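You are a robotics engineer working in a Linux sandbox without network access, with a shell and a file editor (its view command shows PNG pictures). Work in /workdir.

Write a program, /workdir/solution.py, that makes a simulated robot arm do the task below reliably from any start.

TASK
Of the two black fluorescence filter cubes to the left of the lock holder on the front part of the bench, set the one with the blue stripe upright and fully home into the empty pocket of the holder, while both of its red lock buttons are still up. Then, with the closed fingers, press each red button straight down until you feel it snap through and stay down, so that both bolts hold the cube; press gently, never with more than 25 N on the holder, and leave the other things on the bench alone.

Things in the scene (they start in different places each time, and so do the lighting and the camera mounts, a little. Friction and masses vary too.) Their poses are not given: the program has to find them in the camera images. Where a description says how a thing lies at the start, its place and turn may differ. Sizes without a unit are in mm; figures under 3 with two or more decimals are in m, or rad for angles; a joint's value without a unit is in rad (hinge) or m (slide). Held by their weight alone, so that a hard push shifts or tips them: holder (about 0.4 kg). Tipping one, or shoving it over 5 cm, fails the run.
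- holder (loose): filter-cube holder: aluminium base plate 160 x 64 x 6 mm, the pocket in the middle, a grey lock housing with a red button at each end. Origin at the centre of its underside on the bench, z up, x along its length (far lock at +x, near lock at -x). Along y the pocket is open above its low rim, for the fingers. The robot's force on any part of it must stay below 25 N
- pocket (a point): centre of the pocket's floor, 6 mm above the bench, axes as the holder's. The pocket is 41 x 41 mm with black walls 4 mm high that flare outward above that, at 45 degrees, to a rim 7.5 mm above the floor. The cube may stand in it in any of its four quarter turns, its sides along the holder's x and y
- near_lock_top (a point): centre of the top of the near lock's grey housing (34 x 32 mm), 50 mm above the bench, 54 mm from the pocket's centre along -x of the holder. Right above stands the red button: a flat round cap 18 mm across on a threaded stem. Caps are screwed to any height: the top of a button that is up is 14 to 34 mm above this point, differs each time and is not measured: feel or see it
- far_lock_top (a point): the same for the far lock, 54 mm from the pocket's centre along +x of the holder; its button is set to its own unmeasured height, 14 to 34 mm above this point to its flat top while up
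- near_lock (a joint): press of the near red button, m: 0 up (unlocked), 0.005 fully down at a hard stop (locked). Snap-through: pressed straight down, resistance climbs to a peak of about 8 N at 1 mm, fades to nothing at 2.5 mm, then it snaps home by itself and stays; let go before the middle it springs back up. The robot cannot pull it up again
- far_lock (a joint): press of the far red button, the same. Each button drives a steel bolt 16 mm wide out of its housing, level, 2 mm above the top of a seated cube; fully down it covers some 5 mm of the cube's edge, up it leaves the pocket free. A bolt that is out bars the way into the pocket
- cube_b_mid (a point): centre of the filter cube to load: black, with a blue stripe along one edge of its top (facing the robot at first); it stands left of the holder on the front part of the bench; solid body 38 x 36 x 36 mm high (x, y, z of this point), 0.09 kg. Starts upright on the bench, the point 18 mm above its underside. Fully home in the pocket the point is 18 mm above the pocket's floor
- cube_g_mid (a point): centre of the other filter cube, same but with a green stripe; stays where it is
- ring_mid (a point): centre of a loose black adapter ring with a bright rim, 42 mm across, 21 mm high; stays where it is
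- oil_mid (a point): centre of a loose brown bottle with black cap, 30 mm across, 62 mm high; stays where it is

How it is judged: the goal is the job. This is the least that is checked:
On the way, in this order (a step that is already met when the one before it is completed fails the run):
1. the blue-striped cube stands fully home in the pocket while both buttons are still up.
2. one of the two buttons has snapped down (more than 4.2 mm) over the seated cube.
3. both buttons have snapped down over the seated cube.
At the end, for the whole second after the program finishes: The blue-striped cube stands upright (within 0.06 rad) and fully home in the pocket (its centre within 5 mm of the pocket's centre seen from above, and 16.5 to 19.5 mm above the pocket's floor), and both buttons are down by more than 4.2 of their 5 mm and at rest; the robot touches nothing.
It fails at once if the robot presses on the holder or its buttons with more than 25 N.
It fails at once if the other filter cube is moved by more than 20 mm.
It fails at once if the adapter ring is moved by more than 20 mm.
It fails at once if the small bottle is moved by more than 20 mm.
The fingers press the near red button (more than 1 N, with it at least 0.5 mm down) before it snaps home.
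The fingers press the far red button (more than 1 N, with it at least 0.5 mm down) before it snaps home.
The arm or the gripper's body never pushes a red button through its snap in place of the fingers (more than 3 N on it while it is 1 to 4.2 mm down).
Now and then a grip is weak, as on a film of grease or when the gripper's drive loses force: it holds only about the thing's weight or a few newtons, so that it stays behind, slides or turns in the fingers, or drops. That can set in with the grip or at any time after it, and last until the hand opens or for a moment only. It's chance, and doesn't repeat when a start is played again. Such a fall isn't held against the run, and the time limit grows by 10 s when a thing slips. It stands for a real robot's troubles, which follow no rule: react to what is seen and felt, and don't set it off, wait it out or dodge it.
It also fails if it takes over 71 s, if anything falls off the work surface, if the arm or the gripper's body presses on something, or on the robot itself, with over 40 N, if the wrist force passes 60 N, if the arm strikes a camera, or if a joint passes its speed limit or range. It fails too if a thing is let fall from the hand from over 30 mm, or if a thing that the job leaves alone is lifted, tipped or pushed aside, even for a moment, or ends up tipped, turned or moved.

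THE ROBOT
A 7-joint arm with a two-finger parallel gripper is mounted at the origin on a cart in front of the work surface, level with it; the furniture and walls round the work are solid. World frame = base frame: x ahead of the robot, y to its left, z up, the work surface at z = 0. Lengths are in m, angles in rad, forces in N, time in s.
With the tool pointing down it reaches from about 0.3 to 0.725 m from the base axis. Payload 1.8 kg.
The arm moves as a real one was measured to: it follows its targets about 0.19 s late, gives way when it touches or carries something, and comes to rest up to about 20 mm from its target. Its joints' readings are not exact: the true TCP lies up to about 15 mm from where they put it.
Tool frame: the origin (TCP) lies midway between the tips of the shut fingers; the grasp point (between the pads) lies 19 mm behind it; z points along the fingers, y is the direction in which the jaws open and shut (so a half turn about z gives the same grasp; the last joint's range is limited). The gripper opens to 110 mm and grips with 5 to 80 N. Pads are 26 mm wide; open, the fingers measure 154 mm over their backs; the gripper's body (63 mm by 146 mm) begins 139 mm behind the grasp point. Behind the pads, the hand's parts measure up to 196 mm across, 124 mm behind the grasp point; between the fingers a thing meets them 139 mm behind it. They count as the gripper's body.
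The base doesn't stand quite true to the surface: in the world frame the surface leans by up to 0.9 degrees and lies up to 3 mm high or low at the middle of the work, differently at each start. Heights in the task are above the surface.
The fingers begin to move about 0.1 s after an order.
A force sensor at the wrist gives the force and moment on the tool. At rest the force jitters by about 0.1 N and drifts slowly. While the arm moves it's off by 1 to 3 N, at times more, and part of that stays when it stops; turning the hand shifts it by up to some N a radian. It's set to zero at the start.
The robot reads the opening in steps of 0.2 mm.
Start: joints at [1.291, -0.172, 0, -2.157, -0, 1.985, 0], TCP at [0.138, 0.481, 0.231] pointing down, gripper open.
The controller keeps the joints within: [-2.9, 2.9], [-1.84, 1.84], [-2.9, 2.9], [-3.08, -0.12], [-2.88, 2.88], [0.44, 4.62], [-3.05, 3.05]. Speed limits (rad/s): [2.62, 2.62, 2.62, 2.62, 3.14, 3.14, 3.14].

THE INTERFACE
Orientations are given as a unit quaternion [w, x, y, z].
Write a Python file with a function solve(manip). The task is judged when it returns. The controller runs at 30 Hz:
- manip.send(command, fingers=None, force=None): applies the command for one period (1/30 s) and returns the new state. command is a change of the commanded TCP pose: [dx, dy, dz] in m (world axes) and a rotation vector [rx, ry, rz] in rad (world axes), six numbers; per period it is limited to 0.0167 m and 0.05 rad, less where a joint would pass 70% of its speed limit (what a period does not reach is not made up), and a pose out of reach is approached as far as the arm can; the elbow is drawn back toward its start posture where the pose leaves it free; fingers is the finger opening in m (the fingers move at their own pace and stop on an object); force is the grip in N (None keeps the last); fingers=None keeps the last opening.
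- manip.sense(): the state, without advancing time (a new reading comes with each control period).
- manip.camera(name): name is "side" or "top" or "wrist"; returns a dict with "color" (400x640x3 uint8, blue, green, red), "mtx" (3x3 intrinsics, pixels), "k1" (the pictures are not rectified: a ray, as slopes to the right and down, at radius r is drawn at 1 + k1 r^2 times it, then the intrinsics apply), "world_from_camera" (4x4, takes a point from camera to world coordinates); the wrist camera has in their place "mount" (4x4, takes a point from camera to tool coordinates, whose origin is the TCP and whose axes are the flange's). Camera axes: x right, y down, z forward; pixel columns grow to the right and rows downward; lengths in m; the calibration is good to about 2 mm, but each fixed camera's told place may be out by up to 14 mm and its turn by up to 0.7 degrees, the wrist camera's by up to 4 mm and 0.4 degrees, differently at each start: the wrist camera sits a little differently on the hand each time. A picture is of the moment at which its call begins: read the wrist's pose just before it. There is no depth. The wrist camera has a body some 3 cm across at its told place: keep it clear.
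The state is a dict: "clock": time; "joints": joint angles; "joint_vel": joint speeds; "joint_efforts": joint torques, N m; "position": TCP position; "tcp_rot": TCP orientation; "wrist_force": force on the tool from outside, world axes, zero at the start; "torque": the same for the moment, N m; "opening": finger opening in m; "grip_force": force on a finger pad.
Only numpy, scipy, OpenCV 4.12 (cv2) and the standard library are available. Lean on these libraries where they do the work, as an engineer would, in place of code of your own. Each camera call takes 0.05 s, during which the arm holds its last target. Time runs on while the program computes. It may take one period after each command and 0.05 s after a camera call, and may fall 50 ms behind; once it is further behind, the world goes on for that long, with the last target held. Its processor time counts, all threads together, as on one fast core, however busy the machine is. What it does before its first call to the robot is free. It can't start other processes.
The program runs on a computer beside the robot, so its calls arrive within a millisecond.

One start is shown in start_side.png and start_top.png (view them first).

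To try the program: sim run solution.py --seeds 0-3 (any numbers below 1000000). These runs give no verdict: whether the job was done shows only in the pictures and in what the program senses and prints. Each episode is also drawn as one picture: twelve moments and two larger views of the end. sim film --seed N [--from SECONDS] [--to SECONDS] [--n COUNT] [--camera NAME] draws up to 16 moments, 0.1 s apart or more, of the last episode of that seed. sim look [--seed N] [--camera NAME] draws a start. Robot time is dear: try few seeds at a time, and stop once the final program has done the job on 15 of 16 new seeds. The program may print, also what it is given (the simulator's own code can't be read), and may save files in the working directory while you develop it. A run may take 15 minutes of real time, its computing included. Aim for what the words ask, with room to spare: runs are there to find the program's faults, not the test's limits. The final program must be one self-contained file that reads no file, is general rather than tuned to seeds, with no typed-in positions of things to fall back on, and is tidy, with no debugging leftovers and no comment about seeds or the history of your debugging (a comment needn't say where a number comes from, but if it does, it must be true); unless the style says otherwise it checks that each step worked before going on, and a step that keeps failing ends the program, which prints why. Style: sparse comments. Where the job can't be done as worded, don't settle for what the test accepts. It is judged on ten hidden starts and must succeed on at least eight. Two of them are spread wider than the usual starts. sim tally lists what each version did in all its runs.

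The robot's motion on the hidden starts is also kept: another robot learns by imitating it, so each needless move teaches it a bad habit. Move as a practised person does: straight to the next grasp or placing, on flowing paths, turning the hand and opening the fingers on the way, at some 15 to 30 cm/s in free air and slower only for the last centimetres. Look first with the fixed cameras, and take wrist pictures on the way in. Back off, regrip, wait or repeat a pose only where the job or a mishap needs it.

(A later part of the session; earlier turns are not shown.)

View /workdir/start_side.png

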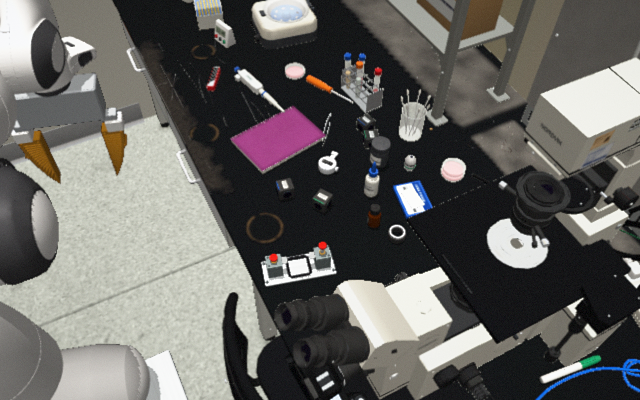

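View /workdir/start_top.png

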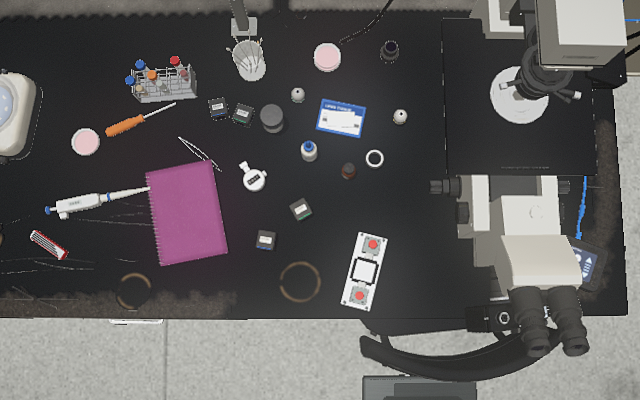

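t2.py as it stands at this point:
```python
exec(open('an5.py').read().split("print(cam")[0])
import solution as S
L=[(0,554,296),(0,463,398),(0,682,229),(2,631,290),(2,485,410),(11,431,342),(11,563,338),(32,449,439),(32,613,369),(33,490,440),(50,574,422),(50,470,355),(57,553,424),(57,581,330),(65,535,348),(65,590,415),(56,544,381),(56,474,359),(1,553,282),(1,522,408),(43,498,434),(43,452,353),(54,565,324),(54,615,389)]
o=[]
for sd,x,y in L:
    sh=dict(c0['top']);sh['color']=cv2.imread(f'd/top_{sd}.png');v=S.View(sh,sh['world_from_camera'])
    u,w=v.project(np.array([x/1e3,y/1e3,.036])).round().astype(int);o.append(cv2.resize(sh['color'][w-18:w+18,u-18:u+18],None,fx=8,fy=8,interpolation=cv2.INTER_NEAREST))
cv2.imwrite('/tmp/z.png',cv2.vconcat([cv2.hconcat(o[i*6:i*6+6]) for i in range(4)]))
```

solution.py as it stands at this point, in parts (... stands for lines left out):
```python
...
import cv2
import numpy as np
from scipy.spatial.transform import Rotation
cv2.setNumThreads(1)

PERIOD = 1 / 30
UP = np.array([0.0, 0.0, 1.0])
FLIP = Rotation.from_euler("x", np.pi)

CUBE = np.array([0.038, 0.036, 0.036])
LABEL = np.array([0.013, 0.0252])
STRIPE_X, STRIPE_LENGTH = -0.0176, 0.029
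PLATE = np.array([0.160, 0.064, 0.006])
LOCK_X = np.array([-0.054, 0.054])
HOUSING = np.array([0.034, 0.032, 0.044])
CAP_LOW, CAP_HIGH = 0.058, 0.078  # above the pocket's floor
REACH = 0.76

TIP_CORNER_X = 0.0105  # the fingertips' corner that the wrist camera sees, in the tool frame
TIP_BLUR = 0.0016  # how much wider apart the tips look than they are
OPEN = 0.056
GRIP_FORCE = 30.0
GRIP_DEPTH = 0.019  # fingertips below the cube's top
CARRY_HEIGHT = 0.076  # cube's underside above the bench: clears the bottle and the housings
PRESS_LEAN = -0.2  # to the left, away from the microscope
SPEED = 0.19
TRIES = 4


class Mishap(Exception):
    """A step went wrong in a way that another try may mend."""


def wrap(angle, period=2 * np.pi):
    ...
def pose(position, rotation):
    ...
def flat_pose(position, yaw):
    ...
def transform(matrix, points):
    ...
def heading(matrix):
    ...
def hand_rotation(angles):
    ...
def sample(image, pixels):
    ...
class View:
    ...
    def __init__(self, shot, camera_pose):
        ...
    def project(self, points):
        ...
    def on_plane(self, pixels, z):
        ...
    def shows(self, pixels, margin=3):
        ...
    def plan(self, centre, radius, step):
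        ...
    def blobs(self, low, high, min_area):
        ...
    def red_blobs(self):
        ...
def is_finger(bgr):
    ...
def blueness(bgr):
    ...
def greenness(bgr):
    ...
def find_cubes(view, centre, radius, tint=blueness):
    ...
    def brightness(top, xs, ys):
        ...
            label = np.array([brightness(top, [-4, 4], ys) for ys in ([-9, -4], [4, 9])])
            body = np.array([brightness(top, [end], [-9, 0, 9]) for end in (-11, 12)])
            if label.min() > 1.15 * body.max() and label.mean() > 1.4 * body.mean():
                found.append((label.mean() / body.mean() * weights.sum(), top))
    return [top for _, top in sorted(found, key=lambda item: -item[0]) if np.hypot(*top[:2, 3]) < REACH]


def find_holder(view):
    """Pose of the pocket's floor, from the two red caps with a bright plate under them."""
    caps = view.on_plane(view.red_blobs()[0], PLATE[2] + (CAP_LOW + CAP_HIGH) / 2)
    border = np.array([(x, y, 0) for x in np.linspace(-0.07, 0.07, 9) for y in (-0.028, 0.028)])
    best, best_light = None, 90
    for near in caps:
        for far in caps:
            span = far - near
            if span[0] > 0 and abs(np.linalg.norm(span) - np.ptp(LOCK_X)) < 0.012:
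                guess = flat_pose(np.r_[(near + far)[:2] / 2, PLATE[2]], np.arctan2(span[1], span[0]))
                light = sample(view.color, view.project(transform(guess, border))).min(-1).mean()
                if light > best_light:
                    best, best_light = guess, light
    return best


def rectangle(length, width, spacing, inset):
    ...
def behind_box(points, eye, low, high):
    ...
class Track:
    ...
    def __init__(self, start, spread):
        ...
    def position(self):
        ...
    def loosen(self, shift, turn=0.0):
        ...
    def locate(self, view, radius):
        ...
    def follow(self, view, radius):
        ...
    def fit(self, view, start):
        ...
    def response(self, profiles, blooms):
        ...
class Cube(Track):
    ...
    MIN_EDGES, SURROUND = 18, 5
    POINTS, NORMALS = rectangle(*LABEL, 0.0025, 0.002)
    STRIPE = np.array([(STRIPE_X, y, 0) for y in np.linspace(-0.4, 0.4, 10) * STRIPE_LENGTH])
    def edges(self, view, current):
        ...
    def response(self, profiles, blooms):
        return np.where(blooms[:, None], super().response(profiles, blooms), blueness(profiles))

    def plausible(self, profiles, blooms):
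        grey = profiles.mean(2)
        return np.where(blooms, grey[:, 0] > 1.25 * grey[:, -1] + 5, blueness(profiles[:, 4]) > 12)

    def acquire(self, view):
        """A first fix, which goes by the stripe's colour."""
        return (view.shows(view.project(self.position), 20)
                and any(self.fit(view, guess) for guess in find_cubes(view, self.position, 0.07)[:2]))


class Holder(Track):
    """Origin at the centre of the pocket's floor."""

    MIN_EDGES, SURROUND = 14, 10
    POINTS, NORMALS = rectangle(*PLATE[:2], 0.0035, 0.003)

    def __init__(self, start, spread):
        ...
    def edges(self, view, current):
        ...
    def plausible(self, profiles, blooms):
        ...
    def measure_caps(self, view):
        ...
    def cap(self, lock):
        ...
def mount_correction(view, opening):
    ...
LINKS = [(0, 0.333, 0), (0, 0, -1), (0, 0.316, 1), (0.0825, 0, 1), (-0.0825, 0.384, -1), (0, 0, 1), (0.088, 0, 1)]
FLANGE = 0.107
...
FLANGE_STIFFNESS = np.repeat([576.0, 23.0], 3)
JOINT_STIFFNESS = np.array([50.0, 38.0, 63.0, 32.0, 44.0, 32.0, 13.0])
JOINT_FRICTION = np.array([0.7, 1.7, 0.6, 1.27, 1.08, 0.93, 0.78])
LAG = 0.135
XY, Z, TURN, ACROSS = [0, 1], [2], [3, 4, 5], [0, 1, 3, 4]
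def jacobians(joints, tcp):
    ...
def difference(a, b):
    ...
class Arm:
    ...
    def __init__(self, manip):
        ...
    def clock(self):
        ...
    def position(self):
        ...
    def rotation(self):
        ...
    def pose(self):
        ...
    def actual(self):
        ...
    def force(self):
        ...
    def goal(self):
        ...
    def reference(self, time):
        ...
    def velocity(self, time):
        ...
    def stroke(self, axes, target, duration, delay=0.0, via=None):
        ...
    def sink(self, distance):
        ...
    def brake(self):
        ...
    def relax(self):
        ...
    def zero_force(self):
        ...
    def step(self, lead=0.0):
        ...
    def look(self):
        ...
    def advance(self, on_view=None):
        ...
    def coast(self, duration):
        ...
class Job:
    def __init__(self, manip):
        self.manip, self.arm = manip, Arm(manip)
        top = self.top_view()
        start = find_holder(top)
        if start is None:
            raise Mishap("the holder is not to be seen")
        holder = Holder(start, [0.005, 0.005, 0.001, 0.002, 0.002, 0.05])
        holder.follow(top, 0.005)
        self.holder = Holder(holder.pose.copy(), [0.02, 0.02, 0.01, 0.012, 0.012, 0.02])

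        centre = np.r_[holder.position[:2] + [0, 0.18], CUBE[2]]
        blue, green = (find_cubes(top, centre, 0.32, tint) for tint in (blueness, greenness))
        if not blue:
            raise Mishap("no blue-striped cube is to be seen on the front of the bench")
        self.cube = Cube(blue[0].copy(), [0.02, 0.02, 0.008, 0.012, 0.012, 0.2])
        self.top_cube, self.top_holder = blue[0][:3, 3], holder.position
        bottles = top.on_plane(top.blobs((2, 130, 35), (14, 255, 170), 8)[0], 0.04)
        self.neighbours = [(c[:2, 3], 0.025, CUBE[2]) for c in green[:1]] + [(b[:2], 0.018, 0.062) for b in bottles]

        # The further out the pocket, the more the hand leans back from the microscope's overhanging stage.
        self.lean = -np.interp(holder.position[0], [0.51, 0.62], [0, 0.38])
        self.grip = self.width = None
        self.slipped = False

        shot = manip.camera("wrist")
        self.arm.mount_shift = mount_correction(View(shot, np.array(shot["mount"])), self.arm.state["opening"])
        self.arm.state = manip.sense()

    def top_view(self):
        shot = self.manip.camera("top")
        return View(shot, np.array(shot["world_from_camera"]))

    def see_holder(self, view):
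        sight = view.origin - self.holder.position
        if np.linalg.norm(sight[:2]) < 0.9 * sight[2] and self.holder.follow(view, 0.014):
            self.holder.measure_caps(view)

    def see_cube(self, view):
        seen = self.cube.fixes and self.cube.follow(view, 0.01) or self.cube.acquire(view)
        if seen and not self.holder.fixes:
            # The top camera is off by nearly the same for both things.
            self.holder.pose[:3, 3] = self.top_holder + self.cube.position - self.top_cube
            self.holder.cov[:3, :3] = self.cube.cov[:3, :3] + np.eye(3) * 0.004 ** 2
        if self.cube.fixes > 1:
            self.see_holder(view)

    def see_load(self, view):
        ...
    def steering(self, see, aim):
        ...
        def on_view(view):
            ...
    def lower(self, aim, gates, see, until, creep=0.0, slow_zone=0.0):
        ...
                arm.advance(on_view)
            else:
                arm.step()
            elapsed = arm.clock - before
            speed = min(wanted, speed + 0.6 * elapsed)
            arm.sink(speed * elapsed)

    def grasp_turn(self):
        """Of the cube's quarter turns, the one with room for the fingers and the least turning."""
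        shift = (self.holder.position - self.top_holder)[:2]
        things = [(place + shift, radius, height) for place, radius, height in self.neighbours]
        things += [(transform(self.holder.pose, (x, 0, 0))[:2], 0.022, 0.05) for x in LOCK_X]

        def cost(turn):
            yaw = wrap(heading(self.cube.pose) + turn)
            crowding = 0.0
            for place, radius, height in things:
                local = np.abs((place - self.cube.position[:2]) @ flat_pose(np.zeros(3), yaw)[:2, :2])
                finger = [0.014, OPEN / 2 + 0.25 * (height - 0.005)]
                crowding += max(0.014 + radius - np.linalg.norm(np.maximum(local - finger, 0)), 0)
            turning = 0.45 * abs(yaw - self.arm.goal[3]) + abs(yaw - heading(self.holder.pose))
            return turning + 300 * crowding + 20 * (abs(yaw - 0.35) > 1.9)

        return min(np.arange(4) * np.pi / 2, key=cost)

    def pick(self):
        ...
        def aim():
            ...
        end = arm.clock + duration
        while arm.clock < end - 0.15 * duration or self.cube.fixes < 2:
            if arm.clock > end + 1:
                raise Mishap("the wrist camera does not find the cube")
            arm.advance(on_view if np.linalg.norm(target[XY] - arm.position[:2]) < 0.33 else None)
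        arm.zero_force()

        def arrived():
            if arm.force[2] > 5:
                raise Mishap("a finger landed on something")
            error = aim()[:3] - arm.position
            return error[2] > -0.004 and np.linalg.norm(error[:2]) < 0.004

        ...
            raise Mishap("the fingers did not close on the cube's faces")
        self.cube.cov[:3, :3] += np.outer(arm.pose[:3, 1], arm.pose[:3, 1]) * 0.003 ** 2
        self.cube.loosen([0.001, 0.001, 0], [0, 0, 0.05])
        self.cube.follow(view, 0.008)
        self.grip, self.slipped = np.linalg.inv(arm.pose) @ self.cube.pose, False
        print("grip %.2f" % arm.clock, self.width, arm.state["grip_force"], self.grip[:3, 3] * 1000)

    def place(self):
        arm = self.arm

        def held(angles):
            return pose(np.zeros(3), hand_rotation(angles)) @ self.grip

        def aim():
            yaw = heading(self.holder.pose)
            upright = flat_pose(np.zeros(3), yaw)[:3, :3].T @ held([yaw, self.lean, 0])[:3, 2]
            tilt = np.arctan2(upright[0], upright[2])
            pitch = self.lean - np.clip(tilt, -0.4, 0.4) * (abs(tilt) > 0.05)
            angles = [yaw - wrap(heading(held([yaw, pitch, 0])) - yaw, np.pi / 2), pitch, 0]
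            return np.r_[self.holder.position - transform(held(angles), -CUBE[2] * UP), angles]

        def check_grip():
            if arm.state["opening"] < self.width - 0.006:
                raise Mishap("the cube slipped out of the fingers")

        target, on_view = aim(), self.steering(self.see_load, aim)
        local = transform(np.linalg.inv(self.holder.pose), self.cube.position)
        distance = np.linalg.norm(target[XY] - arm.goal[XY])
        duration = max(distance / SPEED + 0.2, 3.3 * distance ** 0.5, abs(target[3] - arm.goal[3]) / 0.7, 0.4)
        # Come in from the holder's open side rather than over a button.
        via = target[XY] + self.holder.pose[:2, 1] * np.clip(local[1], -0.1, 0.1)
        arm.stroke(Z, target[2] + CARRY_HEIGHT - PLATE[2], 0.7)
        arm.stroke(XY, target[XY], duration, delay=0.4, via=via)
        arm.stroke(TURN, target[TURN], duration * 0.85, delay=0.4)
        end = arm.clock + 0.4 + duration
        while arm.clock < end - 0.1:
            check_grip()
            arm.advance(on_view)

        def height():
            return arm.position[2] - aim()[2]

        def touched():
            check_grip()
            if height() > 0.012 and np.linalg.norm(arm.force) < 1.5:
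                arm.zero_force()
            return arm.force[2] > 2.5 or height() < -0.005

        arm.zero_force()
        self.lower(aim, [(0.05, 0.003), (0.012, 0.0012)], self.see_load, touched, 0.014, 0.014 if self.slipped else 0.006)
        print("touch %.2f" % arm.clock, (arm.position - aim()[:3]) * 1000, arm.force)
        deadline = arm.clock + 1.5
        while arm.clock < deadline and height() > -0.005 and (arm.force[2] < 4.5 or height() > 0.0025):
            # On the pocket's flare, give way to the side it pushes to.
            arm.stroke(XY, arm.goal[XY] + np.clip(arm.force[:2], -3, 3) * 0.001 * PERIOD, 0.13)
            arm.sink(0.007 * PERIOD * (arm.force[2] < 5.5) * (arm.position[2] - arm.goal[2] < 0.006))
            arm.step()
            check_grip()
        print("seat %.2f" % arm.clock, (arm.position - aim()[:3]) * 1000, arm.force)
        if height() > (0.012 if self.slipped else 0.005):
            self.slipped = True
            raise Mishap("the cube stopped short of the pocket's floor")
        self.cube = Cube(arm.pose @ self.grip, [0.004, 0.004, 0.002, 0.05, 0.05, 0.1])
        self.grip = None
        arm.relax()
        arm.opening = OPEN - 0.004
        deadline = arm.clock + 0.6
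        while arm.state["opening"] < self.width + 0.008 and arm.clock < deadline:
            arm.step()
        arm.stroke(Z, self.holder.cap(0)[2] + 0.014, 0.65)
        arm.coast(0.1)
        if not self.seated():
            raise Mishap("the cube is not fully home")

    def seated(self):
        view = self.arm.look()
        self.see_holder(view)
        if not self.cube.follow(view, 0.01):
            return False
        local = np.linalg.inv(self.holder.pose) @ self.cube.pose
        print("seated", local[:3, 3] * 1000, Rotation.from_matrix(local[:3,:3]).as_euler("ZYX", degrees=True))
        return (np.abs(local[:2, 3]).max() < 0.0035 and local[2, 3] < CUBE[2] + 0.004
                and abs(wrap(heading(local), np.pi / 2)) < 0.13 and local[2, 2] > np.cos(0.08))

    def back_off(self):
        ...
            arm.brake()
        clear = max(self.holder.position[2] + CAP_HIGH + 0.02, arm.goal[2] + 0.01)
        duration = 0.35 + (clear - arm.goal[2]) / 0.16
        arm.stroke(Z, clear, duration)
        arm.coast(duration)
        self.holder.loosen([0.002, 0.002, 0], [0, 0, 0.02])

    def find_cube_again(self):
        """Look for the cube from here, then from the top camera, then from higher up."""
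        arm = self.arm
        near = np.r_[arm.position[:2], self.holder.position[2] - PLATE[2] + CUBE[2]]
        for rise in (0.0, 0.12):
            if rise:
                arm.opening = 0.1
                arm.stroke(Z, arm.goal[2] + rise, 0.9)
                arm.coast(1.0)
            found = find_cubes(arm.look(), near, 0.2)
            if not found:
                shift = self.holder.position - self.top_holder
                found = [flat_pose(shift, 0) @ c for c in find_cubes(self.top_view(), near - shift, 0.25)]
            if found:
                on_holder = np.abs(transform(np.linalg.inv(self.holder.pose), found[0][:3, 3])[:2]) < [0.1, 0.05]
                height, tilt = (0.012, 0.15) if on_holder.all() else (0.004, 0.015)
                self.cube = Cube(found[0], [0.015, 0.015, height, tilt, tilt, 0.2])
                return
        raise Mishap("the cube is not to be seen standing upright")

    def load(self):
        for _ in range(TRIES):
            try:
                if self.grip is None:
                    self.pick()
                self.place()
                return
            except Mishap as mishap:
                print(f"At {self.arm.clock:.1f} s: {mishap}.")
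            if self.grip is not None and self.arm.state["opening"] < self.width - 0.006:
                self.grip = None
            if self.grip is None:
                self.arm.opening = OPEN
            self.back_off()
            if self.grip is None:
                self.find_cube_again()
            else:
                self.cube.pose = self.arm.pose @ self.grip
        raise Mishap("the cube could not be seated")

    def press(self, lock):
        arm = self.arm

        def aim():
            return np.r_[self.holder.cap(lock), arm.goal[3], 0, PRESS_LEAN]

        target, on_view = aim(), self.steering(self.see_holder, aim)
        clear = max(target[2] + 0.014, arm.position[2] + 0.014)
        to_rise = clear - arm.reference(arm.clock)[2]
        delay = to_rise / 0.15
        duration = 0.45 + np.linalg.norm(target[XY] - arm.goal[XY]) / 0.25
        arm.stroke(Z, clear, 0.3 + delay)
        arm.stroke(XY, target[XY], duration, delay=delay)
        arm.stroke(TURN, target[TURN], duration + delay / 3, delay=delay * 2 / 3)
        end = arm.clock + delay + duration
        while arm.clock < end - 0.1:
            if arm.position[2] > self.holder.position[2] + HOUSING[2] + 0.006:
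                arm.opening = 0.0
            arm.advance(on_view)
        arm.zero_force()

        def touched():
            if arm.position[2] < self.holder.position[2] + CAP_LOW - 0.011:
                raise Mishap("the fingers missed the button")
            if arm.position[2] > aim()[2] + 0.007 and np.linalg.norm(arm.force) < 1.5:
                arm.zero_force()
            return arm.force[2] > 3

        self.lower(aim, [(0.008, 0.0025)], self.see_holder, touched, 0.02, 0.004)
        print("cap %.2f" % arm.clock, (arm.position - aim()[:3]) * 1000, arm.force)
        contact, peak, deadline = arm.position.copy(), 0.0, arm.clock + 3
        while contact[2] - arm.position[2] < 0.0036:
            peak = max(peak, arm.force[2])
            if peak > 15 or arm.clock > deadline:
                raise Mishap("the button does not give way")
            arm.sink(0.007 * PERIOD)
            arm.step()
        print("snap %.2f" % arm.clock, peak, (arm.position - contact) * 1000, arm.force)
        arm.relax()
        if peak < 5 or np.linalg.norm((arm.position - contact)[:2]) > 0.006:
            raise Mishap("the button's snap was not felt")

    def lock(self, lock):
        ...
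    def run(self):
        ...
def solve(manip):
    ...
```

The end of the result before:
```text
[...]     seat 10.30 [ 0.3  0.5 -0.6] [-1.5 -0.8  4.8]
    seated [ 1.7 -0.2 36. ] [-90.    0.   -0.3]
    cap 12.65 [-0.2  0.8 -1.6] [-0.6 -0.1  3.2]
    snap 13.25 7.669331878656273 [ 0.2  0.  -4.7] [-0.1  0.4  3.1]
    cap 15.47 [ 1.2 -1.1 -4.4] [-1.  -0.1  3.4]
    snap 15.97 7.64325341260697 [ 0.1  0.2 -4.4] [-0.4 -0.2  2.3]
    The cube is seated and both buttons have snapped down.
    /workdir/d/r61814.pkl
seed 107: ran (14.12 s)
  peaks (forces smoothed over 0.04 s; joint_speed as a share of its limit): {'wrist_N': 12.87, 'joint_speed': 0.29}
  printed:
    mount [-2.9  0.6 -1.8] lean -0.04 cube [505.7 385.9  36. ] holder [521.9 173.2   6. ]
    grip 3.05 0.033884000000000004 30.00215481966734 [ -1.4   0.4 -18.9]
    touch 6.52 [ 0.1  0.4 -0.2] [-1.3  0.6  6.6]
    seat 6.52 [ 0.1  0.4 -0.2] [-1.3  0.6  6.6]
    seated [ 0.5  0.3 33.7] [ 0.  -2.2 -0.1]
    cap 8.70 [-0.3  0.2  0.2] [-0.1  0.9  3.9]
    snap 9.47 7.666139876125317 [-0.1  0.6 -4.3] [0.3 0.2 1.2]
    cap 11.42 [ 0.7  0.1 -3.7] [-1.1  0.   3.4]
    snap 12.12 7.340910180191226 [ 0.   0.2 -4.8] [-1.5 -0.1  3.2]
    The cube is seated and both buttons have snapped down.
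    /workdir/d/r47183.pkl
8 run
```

```bash
cd /workdir; sed -i 's/np.abs(local\[:2, 3\]).max() < 0.0035/np.abs(local[:2, 3]).max() < 0.004/' solution.py
cat > inj.py <<'E'

_send=_Rec.send
def _s(s,c,fingers=None,force=None):
    j=s.job;a=j.arm;t=a.clock
    if not hasattr(s,'td'): s.td=None;s.D=DIST[int(s.pics[0][2]['world_from_camera'][0,3]*1e7)%len(DIST)]
    if s.td is None and j.grip is not None:
        d=np.linalg.norm(a.position[:2]-j.holder.position[:2]);h=a.position[2]-j.holder.position[2]
        if (d<s.D and h>.07) if s.D>0 else (d<.01 and h<-s.D): s.td=t;print('DROP',s.D,'at %.2f'%t)
    if s.td is not None and t<s.td+.2: fingers=j.width+.004
    return _send(s,c,fingers,force)
_Rec.send=_s
_run=Job.run
def _r(self):
    try:_run(self)
    finally:
        a=self.arm;a.opening=.1;a.stroke([2],self.holder.position[2]+.11,.6);a.stroke([0,1],self.holder.position[:2]+[-.04,.01],.8,delay=.3);a.coast(1.3);a.look()
Job.run=_r
E
cat > goi.sh <<'E'
(cat solution.py rec.py; echo "DIST=$2"; cat inj.py) > devi.py; sim run devi.py --seeds $1 | tee /tmp/o | grep -v -e drawn -e ' cap ' -e ' snap ' -e peaks_
python3 - <<'F'
import re,pickle,cv2,numpy as np
o=[]
for n in re.findall(r'r\d+.pkl',open('/tmp/o').read()):
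    p=pickle.load(open('d/'+n,'rb'))[1];im=cv2.resize(p[-1][2]['color'][20:320,130:430],(600,600),interpolation=cv2.INTER_CUBIC);im=((im/255)**.75*255).astype('uint8');cv2.putText(im,n,(5,20),0,.7,(0,255,255),2);o.append(im)
o+=[o[0]*0]*(-len(o)%3);cv2.imwrite('/tmp/z.png',cv2.vconcat([cv2.hconcat(o[i:i+3]) for i in range(0,len(o),3)]))
F
E
sh goi.sh 110-115 "[.15,.1,.06,.03,.015,-.06]"
```

View /tmp/z.png

```text
seed 110: ran (19.45 s)
  peaks (forces smoothed over 0.04 s; joint_speed as a share of its limit): {'wrist_N': 12.73, 'joint_speed': 0.29}
  printed:
    mount [-1.   0.9  3.4] lean -0.04 cube [493.5 432.9  36. ] holder [522.6 177.2   6. ]
    grip 3.02 0.034056 29.974015069456073 [ -0.4  -0.1 -18.2]
    DROP 0.03 at 4.82
    At 5.2 s: the cube slipped out of the fingers.
    grip 7.60 0.033884000000000004 29.995529441589497 [ -1.3   0.1 -18.8]
    touch 9.77 [ 0.2 -0.1  1.5] [-0.9 -0.1  2.5]
    seat 10.47 [-0.3  0.3 -2.7] [-1.3 -0.8  4.6]
    seated [-1.8 -0.8 32.6] [0.  1.2 1.1]
    The cube is seated and both buttons have snapped down.
    /workdir/d/r49117.pkl
seed 111: ran (20.4 s)
  peaks (forces smoothed over 0.04 s; joint_speed as a share of its limit): {'wrist_N': 13.1, 'joint_speed': 0.28}
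  printed:
    mount [-1.1  0.6 -1.3] lean -0.09 cube [564.  251.1  36. ] holder [535.7 139.7   6.1]
    grip 3.62 0.033884000000000004 29.996728599071503 [ -0.1   0.3 -19.6]
    DROP 0.03 at 5.00
    moved 5.2 True [ -0.3  -0.3 -19.7] [ 3.9 -1.4 -0.3]
    At 5.4 s: the cube slipped out of the fingers.
    grip 9.05 0.033884000000000004 29.98688526026399 [ -0.7   0.3 -18.3]
    touch 11.52 [ 0.3 -0.3 -2.7] [-1.  -1.4  3.9]
    seat 11.55 [ 0.3 -0.3 -2.6] [-1.7 -0.7  4.5]
    seated [ 0.3 -1.5 33.6] [0.1 0.1 0.9]
    The cube is seated and both buttons have snapped down.
    /workdir/d/r44587.pkl
seed 112: ran (12.13 s)
  peaks (forces smoothed over 0.04 s; joint_speed as a share of its limit): {'wrist_N': 4.14, 'joint_speed': 0.46}
  printed:
    mount [-3.4 -0.9  1.2] lean -0.15 cube [539.1 403.4  36. ] holder [553.6 171.4   6.1]
    grip 3.53 0.033884000000000004 29.992978557515926 [  0.1   0.5 -20.3]
    DROP 0.1 at 4.92
    moved 5.1167 True [ -1.   -0.2 -19.6] [-6.  10.7 -0.7]
    At 5.3 s: the cube slipped out of the fingers.
    At 8.0 s: the wrist camera does not find the cube.
    Stopped: the cube is not to be seen standing upright.
    /workdir/d/r48607.pkl
seed 113: ran (19.83 s)
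  peaks (forces smoothed over 0.04 s; joint_speed as a share of its limit): {'wrist_N': 13.84, 'joint_speed': 0.65}
  printed:
    mount [-5.1  0.2 -0.8] lean -0.30 cube [520.6 293.3  36. ] holder [598.1 161.    6.1]
    grip 3.32 0.035948 29.996183408147203 [  3.8  -0.1 -18.2]
    DROP 0.1 at 4.48
    At 4.9 s: the cube slipped out of the fingers.
    grip 7.58 0.033884000000000004 29.997131769593324 [  2.2  -0.2 -17.6]
    touch 10.72 [ 0.1  0.1 -0.4] [-1.3 -0.2  3.3]
    seat 10.88 [ 0.6  0.3 -0.5] [-2.  -0.5  4.5]
    seated [ 2.  -0.5 35.4] [-180.    -2.1   -0.4]
    The cube is seated and both buttons have snapped down.
    /workdir/d/r24823.pkl
seed 114: ran (9.0 s)
  peaks (forces smoothed over 0.04 s; joint_speed as a share of its limit): {'wrist_N': 3.76, 'joint_speed': 0.33}
  printed:
    mount [-1.4  1.3 -1.4] lean -0.00 cube [542.9 383.2  36. ] holder [461.9 233.5   6.1]
    grip 3.25 0.033884000000000004 30.00093728209322 [ -1.7   0.4 -18.5]
    DROP 0.1 at 4.45
    moved 4.8333 False [0. 0. 0.] [ 6.3 -1.1  0.1]
    At 4.8 s: the cube slipped out of the fingers.
    Stopped: the cube is not to be seen standing upright.
    /workdir/d/r28935.pkl
seed 115: ran (19.38 s)
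  peaks (forces smoothed over 0.04 s; joint_speed as a share of its limit): {'wrist_N': 9.54, 'joint_speed': 0.34}
  printed:
    mount [-4.6  1.7 -3.9] lean -0.00 cube [433.7 380.9  36. ] holder [476.7 217.3   6. ]
    grip 2.78 0.035948 29.991943630302558 [  0.2   0.1 -18.7]
    DROP 0.015 at 4.48
    moved 4.6833 True [  0.3  -0.7 -20. ] [-78.7  -0.6   1.2]
    At 4.9 s: the cube slipped out of the fingers.
    grip 7.50 0.035948 29.99814212322235 [ -2.    0.4 -17. ]
    touch 10.00 [ 0.4 -0.4 -3. ] [-0.6 -0.1  3.2]
    seat 10.43 [ 1.3  0.  -5.2] [-0.3  0.1  3.8]
    seated [ 1.2  0.1 32.6] [-90.2   0.1  -0. ]
    The cube is seated and both buttons have snapped down.
    /workdir/d/r84212.pkl
6 run
```

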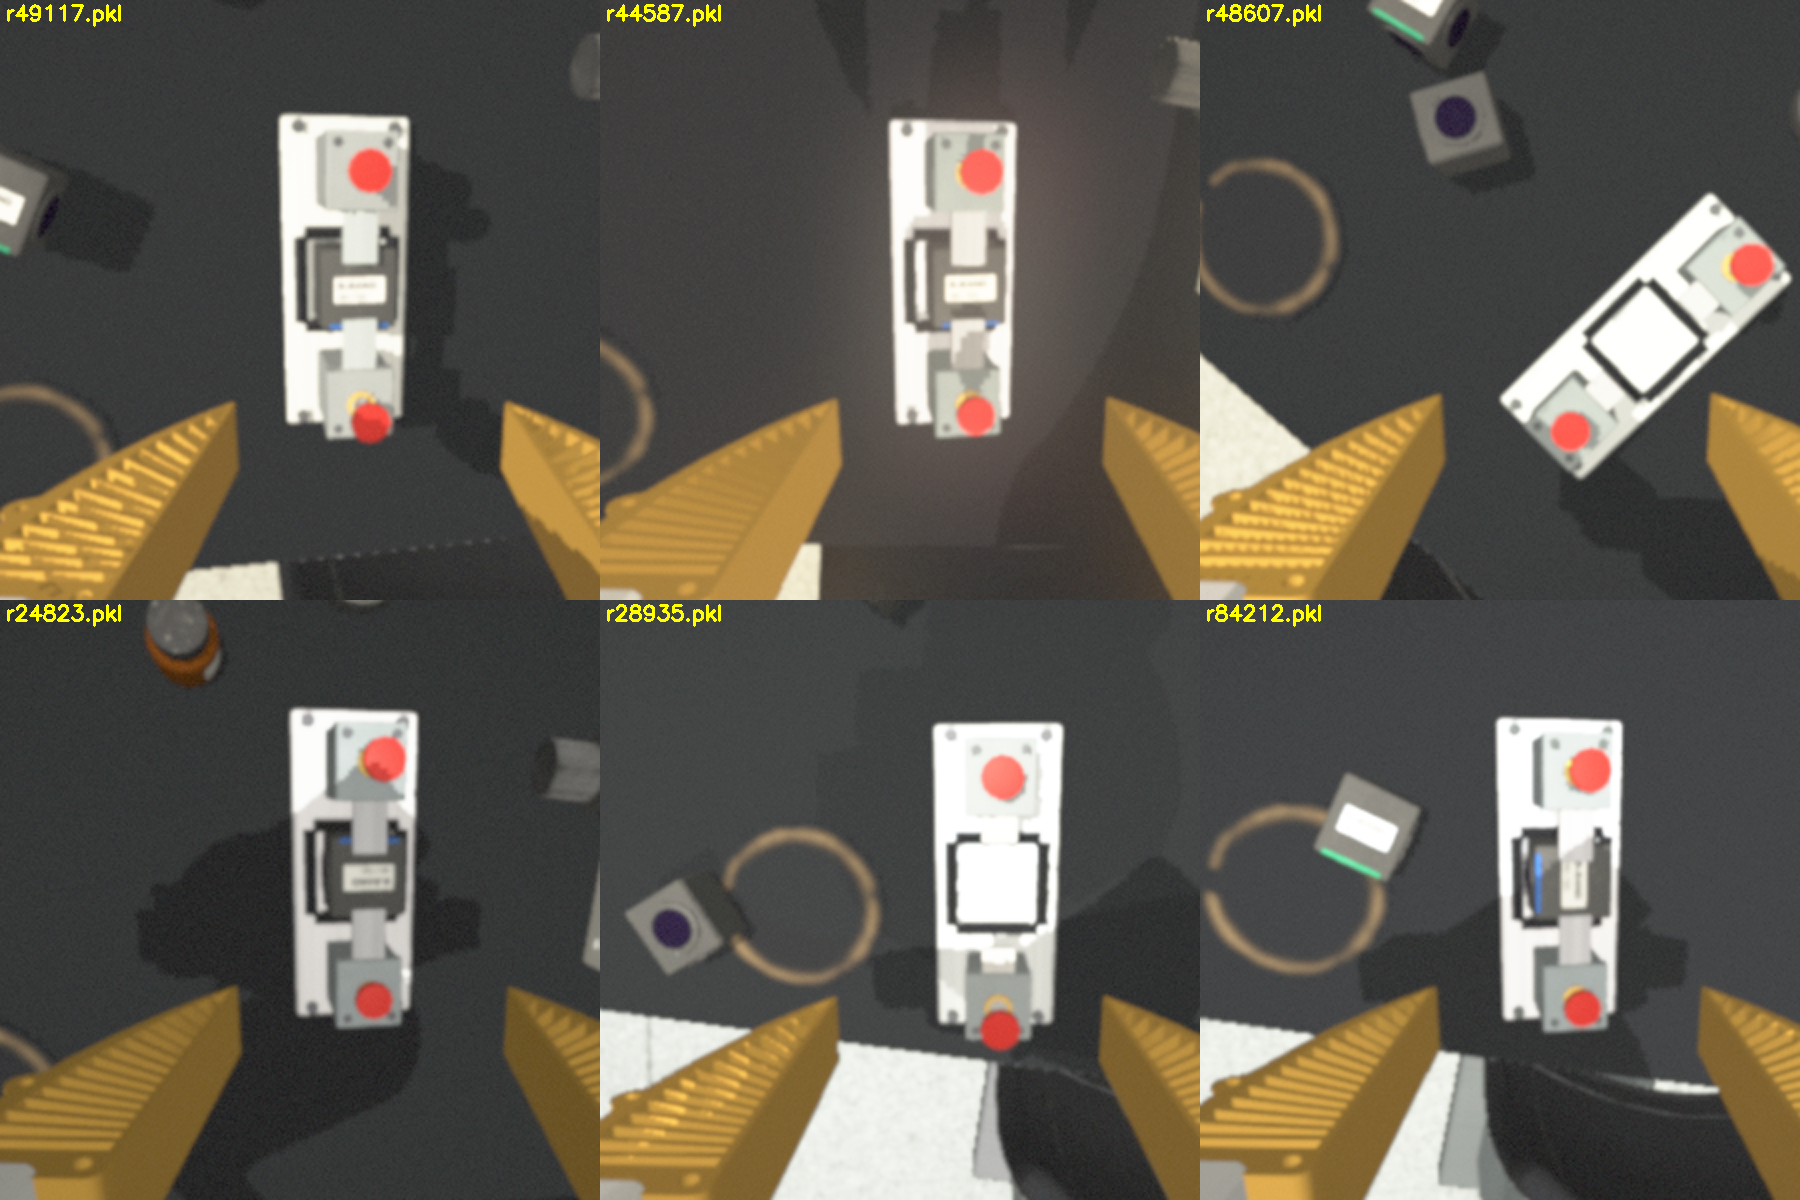

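```bash
cd /workdir; python3 - <<'E'
exec(open('ed.py').read())
rp("LABEL = np.array([0.013, 0.0252])","LABEL = np.array([0.013, 0.0251])")
rp("-0.0176, 0.029","-0.0175, 0.029")
rp("TRIES = 4","TRIES = 5")
rp("def find_holder(view):",'''def find_bare_face(view, centre, radius, allowed):
    """Pose of the grey square near centre that a toppled cube shows from above, or None."""
    step = 0.0015
    plan, points = view.plan(centre, radius, step)
    light = np.log(plan.mean(2) + 20)
    rows, cols = np.mgrid[-20:21, -20:21] * step
    yaws, scores = np.linspace(0, np.pi / 2, 12, endpoint=False), []
    for yaw in yaws:
        insides, outsides = [], []
        for side in yaw + np.arange(4) * np.pi / 2:
            local = (cols + 1j * rows) * np.exp(-1j * side)
            for bands, middle in ((insides, 0.0155), (outsides, 0.0215)):
                band = (np.abs(local.imag) < 0.016) & (np.abs(local.real - middle) < 0.002)
                bands.append(cv2.filter2D(light, -1, band / band.sum()))
        unlabelled = cv2.blur(light, (7, 7)) < np.max(insides, 0) + 0.15
        scores.append(np.min(np.subtract(insides, outsides), 0) * unlabelled)
    scores = np.array(scores) * allowed(points)
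    turn, row, col = np.unravel_index(scores.argmax(), scores.shape)
    return flat_pose(points[row, col], yaws[turn]) if scores.max() > 0.1 else None


def find_holder(view):''')
rp("class Holder(Track):",'''class ToppledCube(Track):
    """Origin at the centre of whichever face is up."""

    MIN_EDGES, SURROUND = 18, 5
    SIDE = CUBE.mean()
    POINTS, NORMALS = rectangle(SIDE, SIDE, 0.003, 0.003)
    label_turn = None

    def edges(self, view, current):
        return self.POINTS, self.NORMALS, np.full(len(self.POINTS), 1.0), np.ones(len(self.POINTS), bool)

    def plausible(self, profiles, blooms):
        grey = profiles.mean(2)
        return grey[:, 0] > 1.1 * grey[:, -1] + 3

    def acquire(self, view):
        """A fix, and a look at the side faces in sight for the one with the label."""
        if not self.follow(view, 0.012):
            return False
        for turn in np.arange(4) * np.pi / 2:
            axes = self.pose @ flat_pose(-UP * self.SIDE / 2, turn)
            eye = transform(np.linalg.inv(axes), view.origin) - [self.SIDE / 2, 0, 0]
            if eye[0] > 0.18 * np.linalg.norm(eye):
                spots = [(self.SIDE / 2, y, 0) for y in (-0.004, 0, 0.004, -0.0155, 0.0155)]
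                grey = sample(view.color, view.project(transform(axes, spots))).mean(1)
                if grey[:3].min() > 1.35 * grey[3:].max() + 8:
                    self.label_turn = turn
        return True


class Holder(Track):''')
rp('''    def acquire(self, view):
        """A first fix, which goes by the stripe's colour."""
''','''    def acquire(self, view):
        """A fix; the first one goes by the stripe's colour."""
        if self.fixes and self.follow(view, 0.01):
            return True
''')
rp("""        seen = self.cube.fixes and self.cube.follow(view, 0.01) or self.cube.acquire(view)
        if seen and not self.holder.fixes:
""","""        if self.cube.acquire(view) and not self.holder.fixes:
""")
between("    def grasp_turn(self):","        def arrived():",'''    def crowding(self, turn):
        """How far the fingers would fall short of a safe gap to the cube's neighbours."""
        shift = (self.holder.position - self.top_holder)[:2]
        things = [(place + shift, radius, height) for place, radius, height in self.neighbours]
        things += [(transform(self.holder.pose, (x, 0, 0))[:2], 0.022, 0.05) for x in LOCK_X]
        axes, total = flat_pose(np.zeros(3), heading(self.cube.pose) + turn)[:2, :2], 0.0
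        for place, radius, height in things:
            local = np.abs((place - self.cube.position[:2]) @ axes)
            finger = [0.014, OPEN / 2 + 0.25 * (height - 0.005)]
            total += max(0.014 + radius - np.linalg.norm(np.maximum(local - finger, 0)), 0)
        return total

    def grasp_yaw(self, turn):
        """The hand's heading for a quarter turn of the cube, within the last joint's range."""
        bearing = np.arctan2(self.cube.position[1], self.cube.position[0])
        return bearing + wrap(heading(self.cube.pose) + turn - bearing)

    def grasp_turn(self):
        """Of the cube's quarter turns, the one with room for the fingers and the least turning."""
        def cost(turn):
            yaw = self.grasp_yaw(turn)
            turning = 0.45 * abs(yaw - self.arm.goal[3]) + abs(yaw - heading(self.holder.pose))
            return turning + 300 * self.crowding(turn) + 20 * (abs(yaw - 0.35) > 1.9)

        return min(QUARTERS, key=cost)

    def grasp_pose(self, turn, lean):
        angles = [self.grasp_yaw(turn), lean, 0]
        # The middle of the gripped part of the pads goes over the cube's centre.
        return np.r_[self.cube.position + GRIP_DEPTH / 2 * (hand_rotation(angles).apply(UP) - UP), angles]

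    def approach(self, turn, lean):
        """Move in over the cube, taking wrist pictures on the way."""
        arm, target = self.arm, self.grasp_pose(turn, lean)
        on_view = self.steering(self.see_cube, lambda: self.grasp_pose(turn, lean))
        duration = max(np.linalg.norm(target[:3] + HOVER * UP - arm.goal[:3]) / SPEED,
                       np.abs(target[TURN] - arm.goal[TURN]).max() / TURN_RATE, 0.5)
        arm.opening = OPEN
        arm.stroke(XY, target[XY], duration)
        arm.stroke(Z, target[2] + HOVER, duration)
        arm.stroke(TURN, target[TURN], duration * 0.9)
        end = arm.clock + duration
        while arm.clock < end - min(0.15 * duration, 0.35) or self.cube.fixes < 2:
            if arm.clock > end + 1:
                raise Mishap("the wrist camera does not find the cube")
            arm.advance(on_view if np.linalg.norm(target[XY] - arm.position[:2]) < 0.33 else None)

    def pick(self, turn, lean):
        arm = self.arm
        self.approach(turn, lean)
        arm.zero_force()

        def aim():
            return self.grasp_pose(turn, lean)

''')
rp("SPEED = 0.19\n","HOVER = 0.085\nSPEED, TURN_RATE = 0.19, 0.7  # means over a stroke\n")
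rp("FLIP = ","QUARTERS = np.arange(4) * np.pi / 2\nFLIP = ")
rp("yaw + np.arange(4) * np.pi / 2","yaw + QUARTERS")
rp("for turn in np.arange(4) * np.pi / 2","for turn in QUARTERS")
rp("abs(target[3] - arm.goal[3]) / 0.7, 0.4)","abs(target[3] - arm.goal[3]) / TURN_RATE, 0.3)")
between("        def check_grip():","        target, on_view = aim(), self.steering(self.see_load","")
s=s.replace(" check_grip()"," self.check_grip()")
rp("    def place(self):",'''    def holding(self):
        return self.grip is not None and self.arm.state["opening"] > self.width - 0.006

    def check_grip(self):
        if not self.holding():
            raise Mishap("the cube slipped out of the fingers")

    def release(self):
        arm = self.arm
        self.grip = None
        arm.relax()
        arm.opening = OPEN - 0.004
        deadline = arm.clock + 0.6
        while arm.state["opening"] < self.width + 0.008 and arm.clock < deadline:
            arm.step()

    def place(self):''')
between("        self.grip = None\n        arm.relax()\n        arm.opening = OPEN - 0.004\n        deadline = arm.clock + 0.6\n        while arm.state[\"opening\"] < self.width + 0.008 and arm.clock < deadline:\n            arm.step()\n        arm.stroke(Z, self.holder.cap","        arm.stroke(Z, self.holder.cap","        self.release()\n")
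rp("        arm.stroke(Z, target[2] + CARRY_HEIGHT - PLATE[2], 0.7)\n","""        in_pocket = distance < 0.006 and np.abs(target[TURN] - arm.goal[TURN]).max() < 0.15
        arm.stroke(Z, target[2] + (0.016 if in_pocket else CARRY_HEIGHT - PLATE[2]), 0.7)
""")
s=s.replace("height() < -0.005","height() < -0.008").replace("height() > -0.005","height() > -0.008")
between("    def find_cube_again(self):","    def press(self",'''    def over_holder(self, points):
        return (np.abs(transform(np.linalg.inv(self.holder.pose), points)[..., :2]) < PLATE[:2] / 2 + 0.012).all(-1)

    def find_cube_again(self):
        """Look for the cube from here, then from higher up, where a toppled one is sought too."""
        arm = self.arm
        near = np.r_[arm.position[:2], self.holder.position[2] - PLATE[2] + CUBE[2]]
        for higher in (False, True):
            if higher:
                arm.opening = 0.1
                arm.stroke(Z, near[2] + 0.16, 0.9)
                arm.stroke(XY, near[:2] - 0.07 * hand_rotation([arm.goal[3], 0, 0]).apply([1, 0, 0])[:2] + [0, 0.03], 0.9)
                arm.coast(1.1)
            view = arm.look()
            for guess in find_cubes(view, near, 0.2):
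                height, tilt = (0.008, 0.15) if self.over_holder(guess[:3, 3]) else (0.003, 0.015)
                self.cube = Cube(guess, [0.015, 0.015, height, tilt, tilt, 0.2])
                if self.cube.acquire(view):
                    return
        guess = find_bare_face(view, near, 0.18, lambda p: ~self.over_holder(p) & (np.hypot(p[..., 0], p[..., 1]) < REACH))
        if guess is None:
            raise Mishap("the cube is lost from sight")
        self.cube = ToppledCube(guess, [0.005, 0.005, 0.003, 0.015, 0.015, 0.1])
        self.cube.acquire(view)

    def stand_up(self):
        """Take the toppled cube back to where it first stood and tip it over on to its base."""
        arm, cube = self.arm, self.cube
        turns = sorted(QUARTERS, key=self.grasp_yaw)
        for turn in (turns[2], turns[1], turns[0]):
            if cube.label_turn is None:
                self.approach(turn, 0.0)
        turn = turns[3] if cube.label_turn is None else cube.label_turn
        # Where the fingers have no room for that grasp, it is first only moved into the open.
        tipping = self.crowding(turn) < 0.008
        self.pick(turn if tipping else self.grasp_turn(), 0.15 * tipping)

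        spot = self.top_cube + self.holder.position - self.top_holder
        angles = np.array([np.arctan2(spot[1], spot[0]) - 1.2, -0.9 * tipping, 0])
        duration = max(np.linalg.norm(spot[:2] - arm.goal[XY]) / SPEED, np.abs(angles - arm.goal[TURN]).max() / TURN_RATE, 0.6)
        arm.stroke(Z, arm.goal[2] + CARRY_HEIGHT + 0.01, 0.7)
        arm.stroke(XY, spot[:2], duration, delay=0.5)
        arm.stroke(TURN, angles, duration, delay=0.5)
        end = arm.clock + duration + 0.6
        while arm.clock < end:
            self.check_grip()
            arm.advance()
        rest = np.r_[spot - UP * (0.011 if tipping else GRIP_DEPTH), angles]

        def touched():
            self.check_grip()
            if arm.position[2] > rest[2] + 0.015 and np.linalg.norm(arm.force) < 1.5:
                arm.zero_force()
            return arm.force[2] > 2.5 or arm.position[2] < rest[2] - 0.012

        arm.zero_force()
        self.lower(lambda: rest, [], lambda view: None, touched, 0.015, 0.01)
        self.release()
        arm.opening = OPEN + 0.006
        arm.coast(0.3)
        arm.stroke(Z, arm.goal[2] + HOVER, 0.7)
        arm.stroke(TURN, [heading(self.holder.pose), 0, 0], 1.4, delay=0.4)
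        arm.coast(1.9)

    def load(self):
        for _ in range(TRIES):
            try:
                if isinstance(self.cube, ToppledCube):
                    self.stand_up()
                else:
                    if self.grip is None:
                        self.pick(self.grasp_turn(), self.lean)
                    self.place()
                    return
            except Mishap as mishap:
                print(f"At {self.arm.clock:.1f} s: {mishap}.")
                if not self.holding():
                    self.grip, self.arm.opening = None, OPEN
                elif isinstance(self.cube, ToppledCube):
                    raise
                self.back_off()
            if self.grip is None:
                self.find_cube_again()
            else:
                self.cube.pose = self.arm.pose @ self.grip
        raise Mishap("the cube could not be seated")

''')
rp("""        self.manip, self.arm = manip, Arm(manip)
        top = self.top_view()
""","""        self.arm = Arm(manip)
        shot = manip.camera("top")
        top = View(shot, np.array(shot["world_from_camera"]))
""")
between("    def top_view(self):","    def see_holder","")
save()
E
sh goi.sh 112,114,116,117 "[.1]"
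```

View /tmp/z.png

```text
seed 112: ran (23.37 s, 1.22 s of it while the program computed)
  peaks (forces smoothed over 0.04 s; joint_speed as a share of its limit): {'wrist_N': 18.21, 'joint_speed': 0.54}
  printed:
    mount [-3.4 -0.9  1.2] lean -0.15 cube [539.  403.5  36. ] holder [553.6 171.4   6.1]
    grip 3.35 0.033884000000000004 29.992223146684545 [ -0.7   0.5 -18.6]
    DROP 0.1 at 4.73
    moved 4.9333 True [ -0.8  -0.2 -17.7] [-5.7  9.6 -0. ]
    At 5.2 s: the cube slipped out of the fingers.
    At 9.1 s: the wrist camera does not find the cube.
    At 12.7 s: the wrist camera does not find the cube.
    At 15.9 s: the wrist camera does not find the cube.
    At 19.1 s: the wrist camera does not find the cube.
    Stopped: the cube could not be seated.
    /workdir/d/r48607.pkl
seed 114: ran (40.58 s, 0.24 s of it while the program computed)
  peaks (forces smoothed over 0.04 s; joint_speed as a share of its limit): {'wrist_N': 13.14, 'joint_speed': 0.71}
  printed:
    mount [-1.4  1.3 -1.4] lean -0.00 cube [542.8 383.2  36. ] holder [461.9 233.5   6.1]
    grip 3.38 0.033884000000000004 30.001032762229443 [ -2.    0.4 -18.8]
    DROP 0.1 at 4.58
    moved 4.9667 False [0. 0. 0.] [ 6.2 -0.9  0.2]
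    At 5.0 s: the cube slipped out of the fingers.
    grip 14.59 0.035948 29.989711059801607 [ -2.6  -0.7 -15.9]
    grip 25.54 0.036292000000000005 29.59319201821927 [  0.5   0.1 -17.1]
    touch 30.26 [-1.5 -0.9 -1.4] [-2.4  0.2 12.6]
    seat 30.26 [-1.5 -0.9 -1.4] [-2.4  0.2 12.6]
    seated [-0.6  0.5 34.2] [-84.5  -0.8  -1.8]
    The cube is seated and both buttons have snapped down.
    /workdir/d/r28935.pkl
seed 116: stopped at 44.71 s: the program stopped with an error, or used up its computing time (44.71 s, 1.02 s of it while the program computed)
  peaks (forces smoothed over 0.04 s; joint_speed as a share of its limit): {'wrist_N': 8.24, 'joint_speed': 0.73}
  printed:
    Traceback (most recent call last):
      File "/workdir/devi.py", line 1032, in solve
        _pk.dump((r.log,r.pics,fits),open(name,'wb'))
        ~~~~~~~~^^^^^^^^^^^^^^^^^^^^^^^^^^^^^^^^^^^^^
    OSError: [Errno 27] File too large
    mount [-5.5  3.2 -0.9] lean -0.03 cube [500.4 317.5  36. ] holder [519.  133.3   6. ]
    grip 3.28 0.033884000000000004 30.001194812357426 [ -1.5   0.2 -18.5]
    DROP 0.1 at 4.52
    moved 4.8667 False [0. 0. 0.] [15.9 -0.9 -0.2]
    At 5.0 s: the cube slipped out of the fingers.
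    grip 20.08 0.033884000000000004 29.999901341971132 [ -2.    0.5 -20.1]
    At 34.8 s: the wrist camera does not find the cube.
    At 38.2 s: the wrist camera does not find the cube.
    At 41.7 s: the wrist camera does not find the cube.
    Stopped: the cube could not be seated.
    /workdir/d/r4274.pkl
seed 117: ran (41.6 s, 0.53 s of it while the program computed)
  peaks (forces smoothed over 0.04 s; joint_speed as a share of its limit): {'wrist_N': 12.8, 'joint_speed': 0.72}
  printed:
    mount [-4.3  0.6 -2.2] lean -0.00 cube [499.9 289.   36. ] holder [491.6 110.7   6.1]
    grip 3.35 0.033884000000000004 29.98339747200589 [ -1.2  -0.  -19.4]
    DROP 0.1 at 4.58
    moved 4.9333 False [0. 0. 0.] [-7.1 -0.4  0.7]
    At 5.0 s: the cube slipped out of the fingers.
    At 10.4 s: the wrist camera does not find the cube.
    grip 17.95 0.035948 29.97294661035994 [ -0.8   0.7 -18.9]
    grip 27.68 0.036636 29.176997403483256 [ -2.2  -0.3 -17.3]
    touch 32.80 [-1.1 -0.7  0.1] [-0.9  0.3  3.7]
    seat 32.83 [-1.2 -0.6 -0.2] [-2.4 -1.6  8.2]
    seated [-0.5  0.2 35.6] [-84.1  -1.1  -0.9]
    The cube is seated and both buttons have snapped down.
    /workdir/d/r37847.pkl
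4 run
Traceback (most recent call last):
  File "<stdin>", line 4, in <module>
_pickle.UnpicklingError: pickle data was truncated
```

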